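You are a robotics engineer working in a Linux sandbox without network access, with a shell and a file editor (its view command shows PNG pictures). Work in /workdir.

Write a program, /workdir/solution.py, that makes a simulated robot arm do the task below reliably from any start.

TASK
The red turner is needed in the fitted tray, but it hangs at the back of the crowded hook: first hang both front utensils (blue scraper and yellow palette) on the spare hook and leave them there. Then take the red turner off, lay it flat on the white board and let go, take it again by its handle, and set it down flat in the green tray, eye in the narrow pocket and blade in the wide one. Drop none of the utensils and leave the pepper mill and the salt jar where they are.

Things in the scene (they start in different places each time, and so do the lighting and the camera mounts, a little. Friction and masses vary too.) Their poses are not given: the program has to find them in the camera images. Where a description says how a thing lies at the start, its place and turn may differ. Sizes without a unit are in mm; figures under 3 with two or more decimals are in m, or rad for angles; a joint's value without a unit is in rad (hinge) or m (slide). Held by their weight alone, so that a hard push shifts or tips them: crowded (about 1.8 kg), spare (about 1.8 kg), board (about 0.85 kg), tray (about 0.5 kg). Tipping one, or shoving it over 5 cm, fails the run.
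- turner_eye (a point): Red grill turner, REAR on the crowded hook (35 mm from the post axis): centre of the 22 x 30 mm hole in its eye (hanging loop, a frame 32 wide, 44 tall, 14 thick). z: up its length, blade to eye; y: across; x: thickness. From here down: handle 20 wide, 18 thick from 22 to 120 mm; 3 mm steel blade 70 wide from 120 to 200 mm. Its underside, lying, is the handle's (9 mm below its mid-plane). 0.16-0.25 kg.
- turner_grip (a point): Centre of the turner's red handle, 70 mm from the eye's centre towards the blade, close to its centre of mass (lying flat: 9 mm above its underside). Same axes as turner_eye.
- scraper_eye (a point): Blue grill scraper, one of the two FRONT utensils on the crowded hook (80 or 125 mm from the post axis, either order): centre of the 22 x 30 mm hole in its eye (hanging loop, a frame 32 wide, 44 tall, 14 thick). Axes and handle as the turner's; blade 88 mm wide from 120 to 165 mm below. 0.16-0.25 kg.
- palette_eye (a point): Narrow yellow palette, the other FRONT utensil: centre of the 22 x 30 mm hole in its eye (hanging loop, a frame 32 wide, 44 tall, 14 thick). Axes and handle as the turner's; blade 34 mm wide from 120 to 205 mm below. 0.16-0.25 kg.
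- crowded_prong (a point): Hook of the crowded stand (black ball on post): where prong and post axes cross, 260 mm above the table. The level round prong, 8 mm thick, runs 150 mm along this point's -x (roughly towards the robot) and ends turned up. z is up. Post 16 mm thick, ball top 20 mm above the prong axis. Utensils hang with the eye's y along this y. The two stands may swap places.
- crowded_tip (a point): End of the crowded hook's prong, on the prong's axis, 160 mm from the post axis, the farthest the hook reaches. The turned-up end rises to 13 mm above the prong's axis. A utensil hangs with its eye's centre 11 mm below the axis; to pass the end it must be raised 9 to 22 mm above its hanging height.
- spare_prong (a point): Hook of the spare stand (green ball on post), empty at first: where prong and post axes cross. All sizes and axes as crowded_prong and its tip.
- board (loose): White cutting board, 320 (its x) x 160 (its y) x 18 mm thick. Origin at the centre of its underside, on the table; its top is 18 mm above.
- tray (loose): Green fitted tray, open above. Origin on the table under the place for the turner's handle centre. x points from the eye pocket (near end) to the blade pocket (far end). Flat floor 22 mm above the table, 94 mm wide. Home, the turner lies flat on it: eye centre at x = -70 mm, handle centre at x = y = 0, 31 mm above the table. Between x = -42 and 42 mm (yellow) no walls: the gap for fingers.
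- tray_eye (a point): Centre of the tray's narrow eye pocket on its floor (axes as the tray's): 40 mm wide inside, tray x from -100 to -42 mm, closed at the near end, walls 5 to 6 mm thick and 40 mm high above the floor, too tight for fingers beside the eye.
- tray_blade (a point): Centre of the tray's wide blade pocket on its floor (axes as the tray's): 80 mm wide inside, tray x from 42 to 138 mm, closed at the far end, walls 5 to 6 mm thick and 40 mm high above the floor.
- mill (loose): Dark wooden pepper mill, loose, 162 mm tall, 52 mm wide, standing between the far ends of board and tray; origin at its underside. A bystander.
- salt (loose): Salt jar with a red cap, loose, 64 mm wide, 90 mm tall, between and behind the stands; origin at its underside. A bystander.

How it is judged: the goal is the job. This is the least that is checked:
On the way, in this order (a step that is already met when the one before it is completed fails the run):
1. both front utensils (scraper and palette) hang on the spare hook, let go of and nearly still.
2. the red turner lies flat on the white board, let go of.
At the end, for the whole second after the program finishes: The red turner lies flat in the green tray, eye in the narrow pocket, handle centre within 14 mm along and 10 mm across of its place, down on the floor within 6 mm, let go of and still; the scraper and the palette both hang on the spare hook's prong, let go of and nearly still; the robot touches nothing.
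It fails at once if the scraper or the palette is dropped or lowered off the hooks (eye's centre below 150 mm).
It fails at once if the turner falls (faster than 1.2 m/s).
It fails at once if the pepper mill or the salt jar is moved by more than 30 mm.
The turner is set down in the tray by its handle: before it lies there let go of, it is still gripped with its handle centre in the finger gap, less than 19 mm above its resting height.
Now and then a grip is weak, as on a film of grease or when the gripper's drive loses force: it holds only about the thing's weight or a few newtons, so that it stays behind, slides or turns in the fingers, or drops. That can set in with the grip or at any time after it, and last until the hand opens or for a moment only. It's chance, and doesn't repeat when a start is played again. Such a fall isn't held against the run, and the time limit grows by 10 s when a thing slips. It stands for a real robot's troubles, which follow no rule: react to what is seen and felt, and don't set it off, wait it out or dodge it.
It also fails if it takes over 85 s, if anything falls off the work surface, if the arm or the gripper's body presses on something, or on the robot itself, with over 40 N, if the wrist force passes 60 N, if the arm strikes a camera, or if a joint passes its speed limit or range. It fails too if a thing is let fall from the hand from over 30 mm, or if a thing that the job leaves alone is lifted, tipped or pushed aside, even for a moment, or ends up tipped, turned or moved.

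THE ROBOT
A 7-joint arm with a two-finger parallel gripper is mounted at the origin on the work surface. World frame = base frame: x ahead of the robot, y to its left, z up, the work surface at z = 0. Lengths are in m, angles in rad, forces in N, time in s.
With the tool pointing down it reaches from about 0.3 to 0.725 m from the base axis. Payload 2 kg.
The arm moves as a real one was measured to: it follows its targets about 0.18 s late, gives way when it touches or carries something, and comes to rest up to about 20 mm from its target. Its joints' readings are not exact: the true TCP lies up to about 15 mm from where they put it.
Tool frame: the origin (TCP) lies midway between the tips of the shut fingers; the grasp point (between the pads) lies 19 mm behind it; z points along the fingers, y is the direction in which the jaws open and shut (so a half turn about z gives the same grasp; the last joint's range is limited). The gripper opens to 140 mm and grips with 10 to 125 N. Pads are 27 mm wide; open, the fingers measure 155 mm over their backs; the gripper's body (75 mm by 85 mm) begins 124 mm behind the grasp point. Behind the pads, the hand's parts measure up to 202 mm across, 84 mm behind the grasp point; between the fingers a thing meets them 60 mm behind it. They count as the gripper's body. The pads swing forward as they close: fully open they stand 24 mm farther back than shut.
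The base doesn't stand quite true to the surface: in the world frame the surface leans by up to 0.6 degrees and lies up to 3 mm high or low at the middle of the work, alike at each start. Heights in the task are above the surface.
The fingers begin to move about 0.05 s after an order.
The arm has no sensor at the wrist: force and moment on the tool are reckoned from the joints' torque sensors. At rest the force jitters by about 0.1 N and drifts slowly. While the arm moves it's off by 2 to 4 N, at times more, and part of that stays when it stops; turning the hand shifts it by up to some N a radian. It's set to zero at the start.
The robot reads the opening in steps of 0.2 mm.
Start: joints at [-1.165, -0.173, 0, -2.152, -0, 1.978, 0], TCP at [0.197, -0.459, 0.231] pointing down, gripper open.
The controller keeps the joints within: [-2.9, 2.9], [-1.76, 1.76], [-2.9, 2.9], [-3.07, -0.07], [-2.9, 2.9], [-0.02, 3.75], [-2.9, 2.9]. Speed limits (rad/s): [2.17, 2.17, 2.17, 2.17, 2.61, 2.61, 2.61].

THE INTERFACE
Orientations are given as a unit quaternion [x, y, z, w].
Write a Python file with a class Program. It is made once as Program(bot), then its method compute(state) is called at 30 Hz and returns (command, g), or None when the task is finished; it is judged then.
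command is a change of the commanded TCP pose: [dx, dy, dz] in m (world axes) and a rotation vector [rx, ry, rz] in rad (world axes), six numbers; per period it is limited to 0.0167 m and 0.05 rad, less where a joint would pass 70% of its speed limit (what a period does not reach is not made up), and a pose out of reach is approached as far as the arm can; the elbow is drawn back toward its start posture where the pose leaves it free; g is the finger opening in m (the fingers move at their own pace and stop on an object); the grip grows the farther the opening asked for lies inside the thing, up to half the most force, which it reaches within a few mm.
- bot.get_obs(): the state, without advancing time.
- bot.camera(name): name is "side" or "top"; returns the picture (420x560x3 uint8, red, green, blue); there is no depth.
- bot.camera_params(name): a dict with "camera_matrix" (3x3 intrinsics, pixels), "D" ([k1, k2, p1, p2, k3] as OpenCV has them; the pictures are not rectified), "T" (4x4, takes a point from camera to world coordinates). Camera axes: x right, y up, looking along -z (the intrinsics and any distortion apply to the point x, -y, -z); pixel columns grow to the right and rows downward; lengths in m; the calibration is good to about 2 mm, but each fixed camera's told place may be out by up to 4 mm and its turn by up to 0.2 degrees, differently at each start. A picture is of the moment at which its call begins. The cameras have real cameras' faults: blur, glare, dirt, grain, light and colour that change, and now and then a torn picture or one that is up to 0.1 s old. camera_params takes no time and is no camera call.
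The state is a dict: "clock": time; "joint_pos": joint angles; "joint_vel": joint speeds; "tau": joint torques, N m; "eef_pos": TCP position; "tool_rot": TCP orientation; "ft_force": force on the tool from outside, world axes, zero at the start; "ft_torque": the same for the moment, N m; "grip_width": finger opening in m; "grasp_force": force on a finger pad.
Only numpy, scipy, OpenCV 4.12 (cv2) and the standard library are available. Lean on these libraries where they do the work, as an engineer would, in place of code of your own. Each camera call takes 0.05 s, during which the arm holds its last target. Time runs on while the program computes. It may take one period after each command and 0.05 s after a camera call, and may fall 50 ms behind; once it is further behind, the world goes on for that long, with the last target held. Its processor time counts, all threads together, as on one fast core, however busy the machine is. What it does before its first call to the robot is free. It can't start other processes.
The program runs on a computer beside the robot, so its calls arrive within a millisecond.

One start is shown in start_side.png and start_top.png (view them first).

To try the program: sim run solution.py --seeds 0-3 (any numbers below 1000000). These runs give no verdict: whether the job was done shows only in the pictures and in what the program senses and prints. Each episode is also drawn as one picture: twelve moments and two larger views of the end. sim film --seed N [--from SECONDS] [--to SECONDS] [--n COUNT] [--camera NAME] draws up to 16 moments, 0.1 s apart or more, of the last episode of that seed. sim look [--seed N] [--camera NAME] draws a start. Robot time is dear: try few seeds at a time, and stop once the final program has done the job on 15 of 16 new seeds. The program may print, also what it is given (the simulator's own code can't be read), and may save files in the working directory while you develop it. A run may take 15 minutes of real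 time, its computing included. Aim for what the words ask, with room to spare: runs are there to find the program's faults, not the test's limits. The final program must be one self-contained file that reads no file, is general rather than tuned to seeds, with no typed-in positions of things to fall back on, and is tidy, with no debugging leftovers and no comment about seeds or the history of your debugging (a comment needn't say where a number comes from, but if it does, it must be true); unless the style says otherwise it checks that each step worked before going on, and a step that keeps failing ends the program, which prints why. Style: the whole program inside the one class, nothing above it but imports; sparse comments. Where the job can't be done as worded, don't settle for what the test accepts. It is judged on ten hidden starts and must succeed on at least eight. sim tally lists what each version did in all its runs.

View /workdir/start_side.png

View /workdir/start_top.png

```bash
cd /workdir; ls -la; sim --help; sim run --help; sim look --help; sim film --help; nproc; python3 -c "import scipy,cv2,sys;print(scipy.__version__,cv2.__version__,sys.version)"; python3 -c "import matplotlib"
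```

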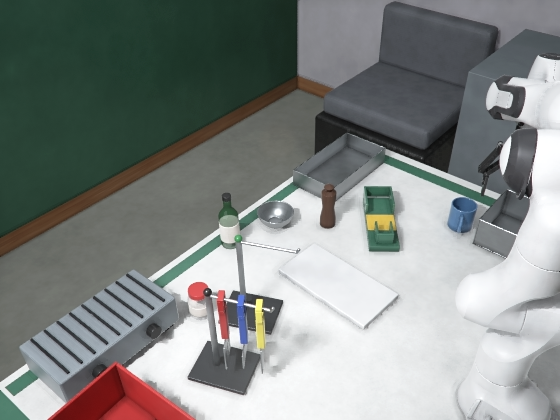

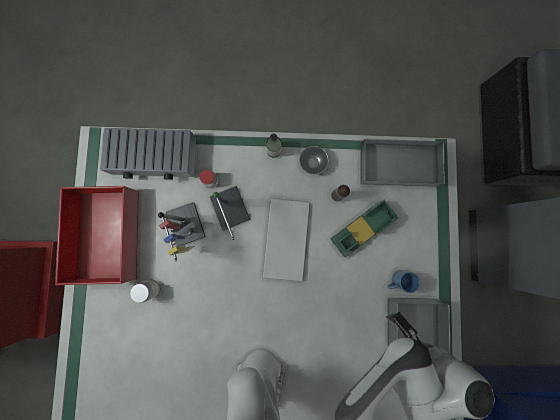

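```text
total 616
drwxr-xr-x  3 agent agent   4096 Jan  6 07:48 .
drwxr-xr-x 23 root  root    4096 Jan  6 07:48 ..
drwxr-xr-x  2 agent agent   4096 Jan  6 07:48 pics
-rw-r--r--  1 agent agent 273264 Jan  1  1970 start_side.png
-rw-r--r--  1 agent agent 343553 Jan  1  1970 start_top.png
usage: sim [-h] {run,look,film,tally} ...

positional arguments:
  {run,look,film,tally}

options:
  -h, --help            show this help message and exit
usage: sim run [-h] [--seeds SEEDS] [--film] program

positional arguments:
  program

options:
  -h, --help     show this help message and exit
  --seeds SEEDS
  --film
usage: sim look [-h] [--seed SEED] [--camera CAMERA]

options:
  -h, --help       show this help message and exit
  --seed SEED
  --camera CAMERA
usage: sim film [-h] [--seed SEED] [--from START] [--to STOP] [--n N]
                [--camera CAMERA]

options:
  -h, --help       show this help message and exit
  --seed SEED
  --from START
  --to STOP
  --n N
  --camera CAMERA
4
1.16.1 4.12.0 3.13.15 (main, Aug  5 2026, 12:25:43) [GCC 15.3.0]
Traceback (most recent call last):
  File "<string>", line 1, in <module>
    import matplotlib
ModuleNotFoundError: No module named 'matplotlib'
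```

```bash
cd /workdir; mkdir -p dev data; cat > dev/probe0.py <<'E'
import numpy as np, cv2, pickle, time, os
class Program:
    def __init__(s,bot):
        s.bot=bot
        d={}
        for n in ('side','top'):
            d[n]=bot.camera_params(n); print(n,d[n])
            d[n+'_im']=[bot.camera(n) for i in range(6)]
        d['obs']=bot.get_obs(); print(d['obs'])
        k=0
        while os.path.exists(f'/workdir/data/s{k}.pkl'): k+=1
        pickle.dump(d,open(f'/workdir/data/s{k}.pkl','wb'))
    def compute(s,st):
        return None
E
sim run dev/probe0.py --seeds 0-1; ls data pics; sim look --seed 2; ls pics
```

```text
seed 0: ran (1.9 s)
  peaks (forces smoothed over 0.04 s; joint_speed as a share of its limit): {'wrist_N': 0.05, 'joint_speed': 0.0}
  printed:
    side {'camera_matrix': array([[579.425 ,   0.    , 294.9875],
           [  0.    , 579.425 , 224.9   ],
           [  0.    ,   0.    ,   1.    ]]), 'D': array([0.0486, 0.    , 0.    , 0.    , 0.    ]), 'T': array([[-0.76935023,  0.41953079, -0.48176149, -0.15439351],
           [-0.63843639, -0.47856343,  0.60280678,  0.91019649],
           [ 0.02234257,  0.77134361,  0.63602661,  1.19167999],
           [ 0.        ,  0.        ,  0.        ,  1.        ]])}
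    top {'camera_matrix': array([[320.55625,   0.     , 281.67   ],
           [  0.     , 320.6525 , 203.83875],
           [  0.     ,   0.     ,   1.     ]]), 'D': array([-0.0326 ,  0.03686, -0.00016, -0.00024, -0.01284]), 'T': array([[-0.0058829 ,  0.99512939, -0.09840166,  0.51380646],
           [-0.99995579, -0.0051324 ,  0.00787828, -0.05922341],
           [ 0.00733487,  0.09844366,  0.99511559,  1.29871993],
           [ 0.        ,  0.        ,  0.        ,  1.        ]])}
    {'clock': 0.6, 'joint_pos': array([-1.16500038e+00, -1.74518896e-01, -1.60685590e-06, -2.15583226e+00,
            3.71497893e-07,  1.97846125e+00, -8.18793329e-07]), 'joint_vel': array([-0.00102531, -0.00083215,  0.00079418, -0.00025387,  0.00075924,
            0.00084021, -0.0005492 ]), 'tau': array([ 3.80586132e-01, -2.58271365e+01,  2.66994825e-01,  2.42318354e+01,
            7.28637154e-01,  2.56573590e+00,  8.15856363e-03]), 'eef_pos': array([ 0.19674167, -0.4579216 ,  0.2298067 ]), 'tool_rot': array([ 8.35088773e-01, -5.50113359e-01, -1.19071418e-03, -7.84753413e-04]), 'ft_force': array([-0.16676956, -0.44213882, -0.03749274]), 'ft_torque': array([-0.06388915,  0.02143813, -0.01202712]), 'grasp_force': 0.0, 'grip_width': 0.139957}
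seed 1: ran (1.9 s)
  peaks (forces smoothed over 0.04 s; joint_speed as a share of its limit): {'wrist_N': 0.05, 'joint_speed': 0.0}
  printed:
    side {'camera_matrix': array([[579.425 ,   0.    , 294.9875],
           [  0.    , 579.425 , 224.9   ],
           [  0.    ,   0.    ,   1.    ]]), 'D': array([0.0486, 0.    , 0.    , 0.    , 0.    ]), 'T': array([[-0.78717128,  0.38986606, -0.47787638, -0.15477227],
           [-0.61667683, -0.50815183,  0.60124155,  0.92480594],
           [-0.00843008,  0.76797538,  0.64042389,  1.20578651],
           [ 0.        ,  0.        ,  0.        ,  1.        ]])}
    top {'camera_matrix': array([[320.55625,   0.     , 281.67   ],
           [  0.     , 320.6525 , 203.83875],
           [  0.     ,   0.     ,   1.     ]]), 'D': array([-0.0326 ,  0.03686, -0.00016, -0.00024, -0.01284]), 'T': array([[-0.02013173,  0.99399073, -0.10759709,  0.49895094],
           [-0.99979107, -0.01963372,  0.00568598, -0.04928933],
           [ 0.00353928,  0.10768908,  0.99417832,  1.32143318],
           [ 0.        ,  0.        ,  0.        ,  1.        ]])}
    {'clock': 0.6, 'joint_pos': array([-1.16500265e+00, -1.74516198e-01,  5.35144094e-07, -2.15582731e+00,
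           -1.87544991e-06,  1.97845656e+00, -4.94692546e-06]), 'joint_vel': array([ 0.00102843, -0.00031457,  0.00087663,  0.00037839,  0.00039299,
           -0.00087514,  0.00034471]), 'tau': array([ 2.08247963e-01, -2.58286633e+01,  5.82871263e-02,  2.43456145e+01,
            6.89337970e-01,  2.68234593e+00,  1.23761692e-02]), 'eef_pos': array([ 0.19674105, -0.45792208,  0.22980728]), 'tool_rot': array([ 8.35090108e-01, -5.50111329e-01, -1.19239981e-03, -7.84410476e-04]), 'ft_force': array([-0.05088138,  0.00416563,  0.00710962]), 'ft_torque': array([-0.0010163 ,  0.00697244,  0.00210565]), 'grasp_force': 0.0, 'grip_width': 0.139957}
2 run
data:
s0.pkl
s1.pkl

pics:
picture: /workdir/pics/look_1.png
look_1.png
```

```bash
cd /workdir; sim run dev/probe0.py --seeds 2-11 | grep -c ran; cat > dev/v.py <<'E'
import pickle,cv2,numpy as np,sys
def avg(d,n): return np.median(np.array(d[n+'_im']),0).astype(np.uint8)[...,::-1]
for k in range(2):
    d=pickle.load(open(f'data/s{k}.pkl','rb'))
    cv2.imwrite(f'pics/a{k}s.png',cv2.resize(avg(d,'side')[150:420,140:430],None,fx=4,fy=4,interpolation=cv2.INTER_CUBIC))
    cv2.imwrite(f'pics/a{k}t.png',cv2.resize(avg(d,'top')[130:320,120:430],None,fx=4.5,fy=4.5,interpolation=cv2.INTER_CUBIC))
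for n,sl in (('side',np.s_[120:420,100:460]),('top',np.s_[110:340,100:460])):
    ims=[avg(pickle.load(open(f'data/s{k}.pkl','rb')),n)[sl] for k in range(12)]
    cv2.imwrite(f'pics/all_{n}.png',cv2.resize(np.vstack([np.hstack(ims[i*4:i*4+4]) for i in range(3)]),None,fx=1.3,fy=1.3,interpolation=cv2.INTER_CUBIC))
E
python3 dev/v.py
```

View /workdir/pics/a0s.png

View /workdir/pics/a0t.png

View /workdir/pics/all_side.png

View /workdir/pics/all_top.png

```text
10
```

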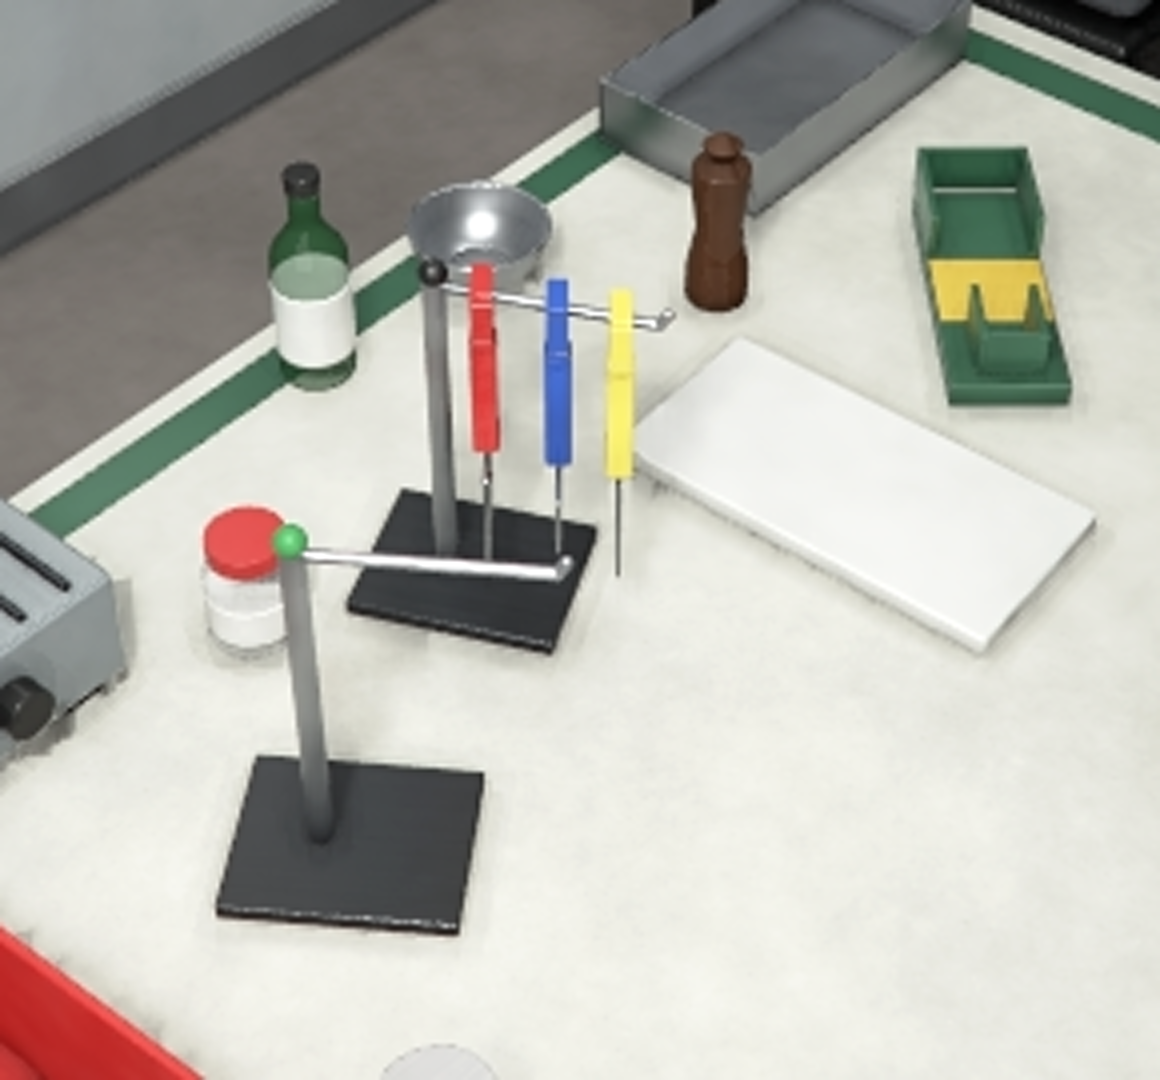

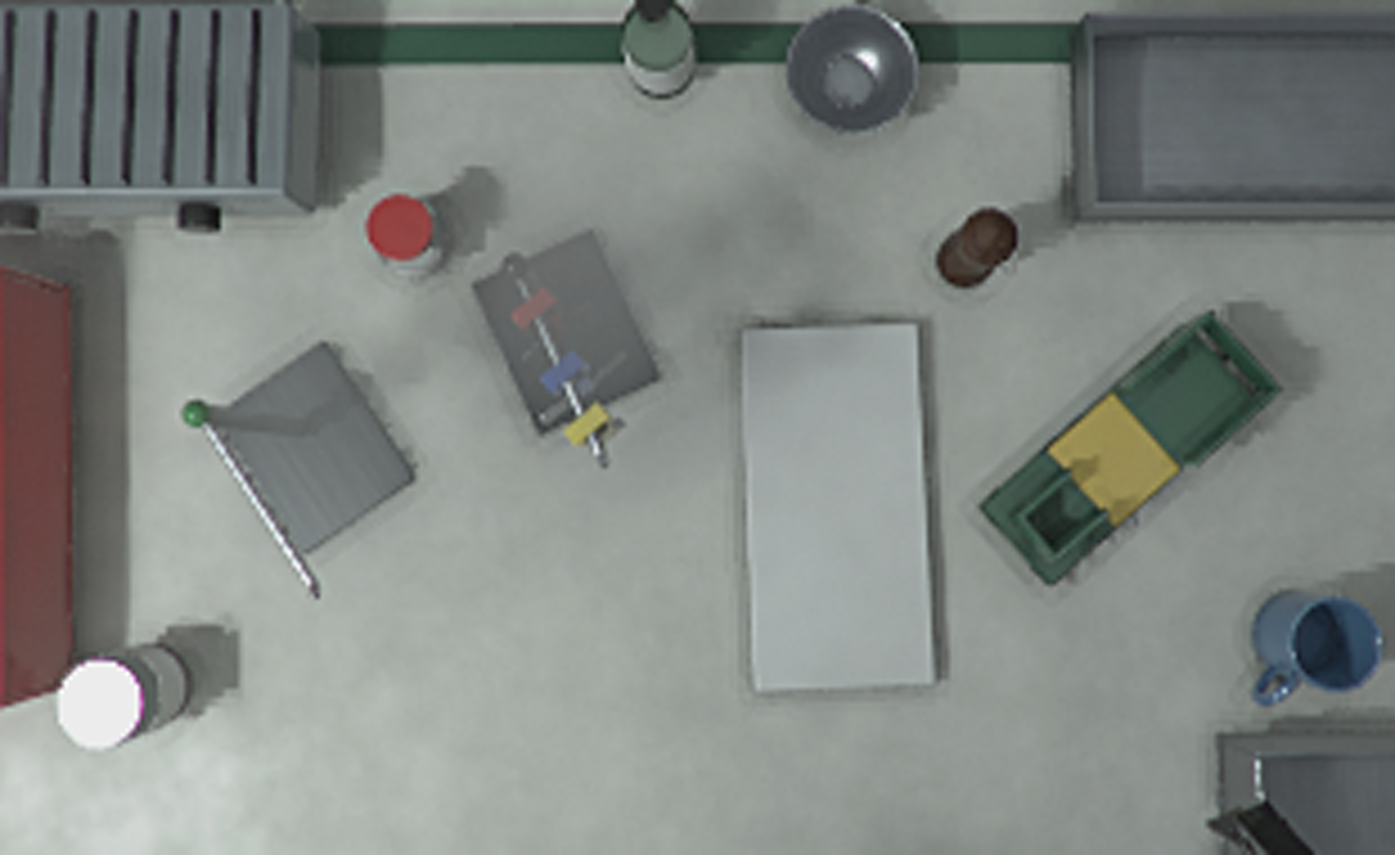

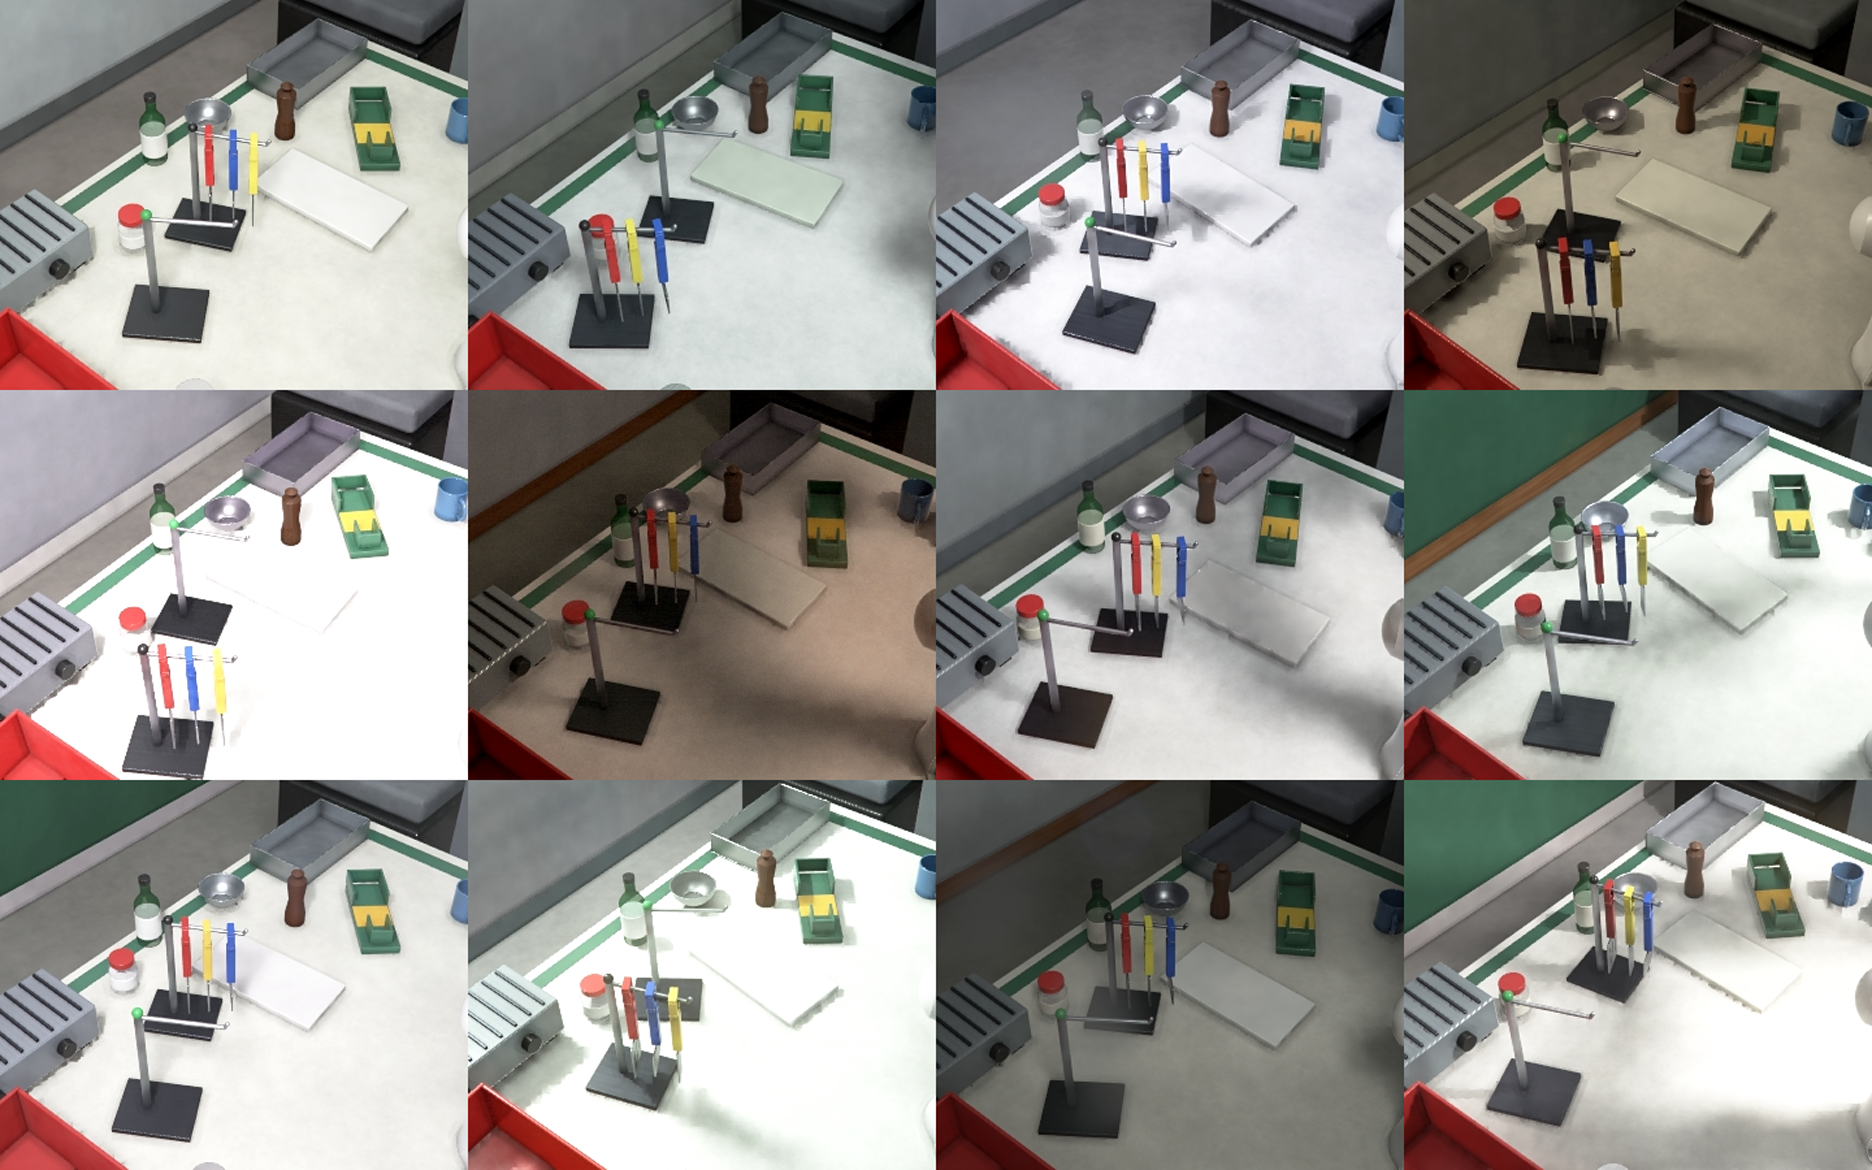

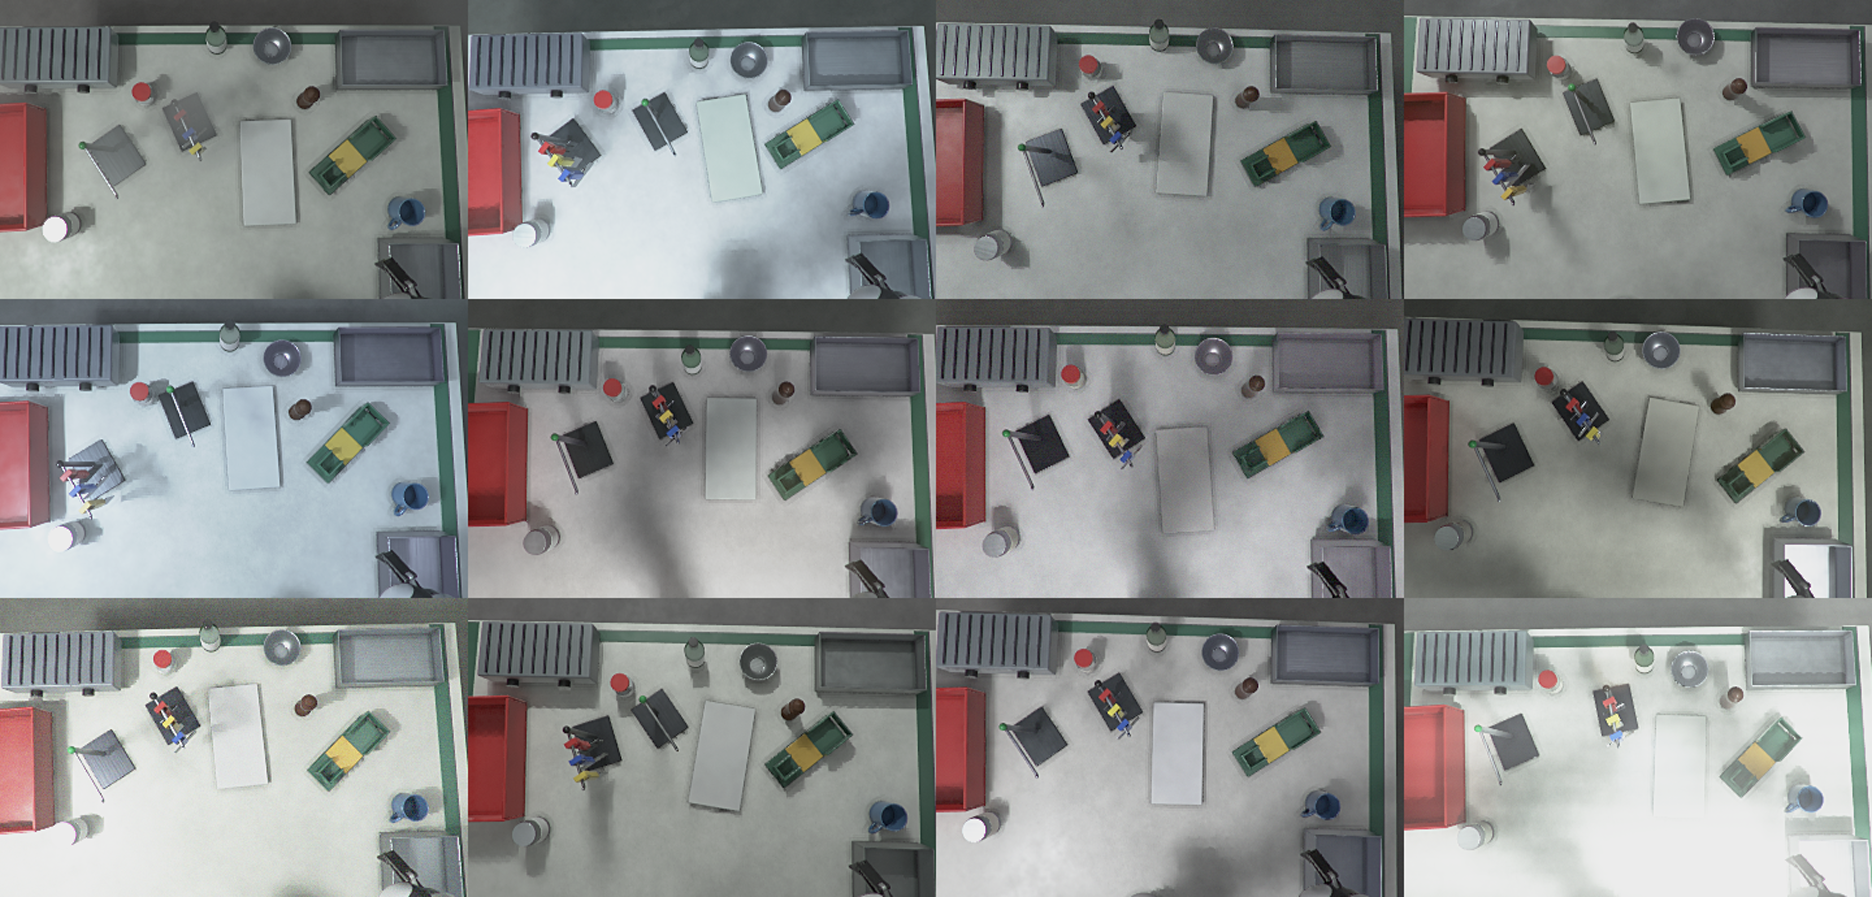

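```bash
cd /workdir; cat > dev/kin.py <<'E'
import numpy as np, cv2, pickle
from scipy.spatial.transform import Rotation as Ro
DH=[(0,.333,0),(0,0,-np.pi/2),(0,.316,np.pi/2),(.0825,0,np.pi/2),(-.0825,.384,-np.pi/2),(0,0,np.pi/2),(.088,0,np.pi/2)]
def frames(q):
    T=np.eye(4);o=[]
    for (a,d,al),t in zip(DH,q):
        ca,sa,c,s=np.cos(al),np.sin(al),np.cos(t),np.sin(t)
        T=T@np.array([[c,-s,0,a],[s*ca,c*ca,-sa,-d*sa],[s*sa,c*sa,ca,d*ca],[0,0,0,1]]);o.append(T)
    return o
def back(cp,uv,z):
    n=cv2.undistortPoints(np.array(uv,float).reshape(-1,1,2),cp['camera_matrix'],cp['D']).reshape(-1,2)
    d=np.c_[n[:,0],-n[:,1],-np.ones(len(n))]@cp['T'][:3,:3].T;o=cp['T'][:3,3]
    return o+d*((z-o[2])/d[:,2])[:,None]
if __name__=='__main__':
    np.set_printoptions(precision=4,suppress=True)
    d=pickle.load(open('data/s0.pkl','rb'));o=d['obs']
    T=frames(o['joint_pos'])[-1];X=np.eye(4);X[:3,:3]=Ro.from_quat(o['tool_rot']).as_matrix();X[:3,3]=o['eef_pos']
    print(np.linalg.inv(T)@X)
    S=lambda p:(np.array(p)+.5)/4-.5+[140,150]; Tp=lambda p:(np.array(p)+.5)/4.5-.5+[120,130]
    print('green',back(d['side'],S([290,541]),.27),back(d['top'],Tp([195,413]),.27))
    print('black',back(d['side'],S([432,272]),.27),back(d['top'],Tp([513,264]),.27))
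    print('tip',back(d['side'],S([566,565]),.27),back(d['top'],Tp([316,593]),.27))
    print('base',back(d['side'],S([[257,758],[484,773],[458,925],[218,908]]),.012))
    print('board',back(d['top'],Tp([[742,328],[918,323],[935,683],[755,690]]),.018))
    print('tray',back(d['top'],Tp([[980,510],[1050,585],[1115,393],[1178,468],[1047,452],[1112,527]]),.022))
    print('tray',back(d['side'],S([[949,387],[1070,387],[930,261],[1040,261],[940,320],[1055,320]]),.022))
E
python3 dev/kin.py
```

```text
[[ 1.     -0.     -0.     -0.    ]
 [-0.      1.     -0.     -0.    ]
 [ 0.      0.      1.      0.3509]
 [ 0.      0.      0.      1.    ]]
green [[0.5485 0.3177 0.27  ]] [[0.5609 0.3141 0.27  ]]
black [[0.6524 0.0935 0.27  ]] [[0.667 0.088 0.27 ]]
tip [[0.4213 0.2319 0.27  ]] [[0.4336 0.225  0.27  ]]
base [[0.6209 0.3008 0.012 ]
 [0.5023 0.2152 0.012 ]
 [0.4369 0.3101 0.012 ]
 [0.555  0.3947 0.012 ]]
board [[ 0.6458 -0.0808  0.018 ]
 [ 0.6495 -0.2382  0.018 ]
 [ 0.333  -0.2475  0.018 ]
 [ 0.3282 -0.09    0.018 ]]
tray [[ 0.4831 -0.2894  0.022 ]
 [ 0.4172 -0.3497  0.022 ]
 [ 0.5856 -0.4122  0.022 ]
 [ 0.5187 -0.4663  0.022 ]
 [ 0.5337 -0.35    0.022 ]
 [ 0.4673 -0.4059  0.022 ]]
tray [[ 0.478  -0.2839  0.022 ]
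 [ 0.4083 -0.3448  0.022 ]
 [ 0.5754 -0.4035  0.022 ]
 [ 0.5079 -0.4627  0.022 ]
 [ 0.5276 -0.3461  0.022 ]
 [ 0.4591 -0.4061  0.022 ]]
```

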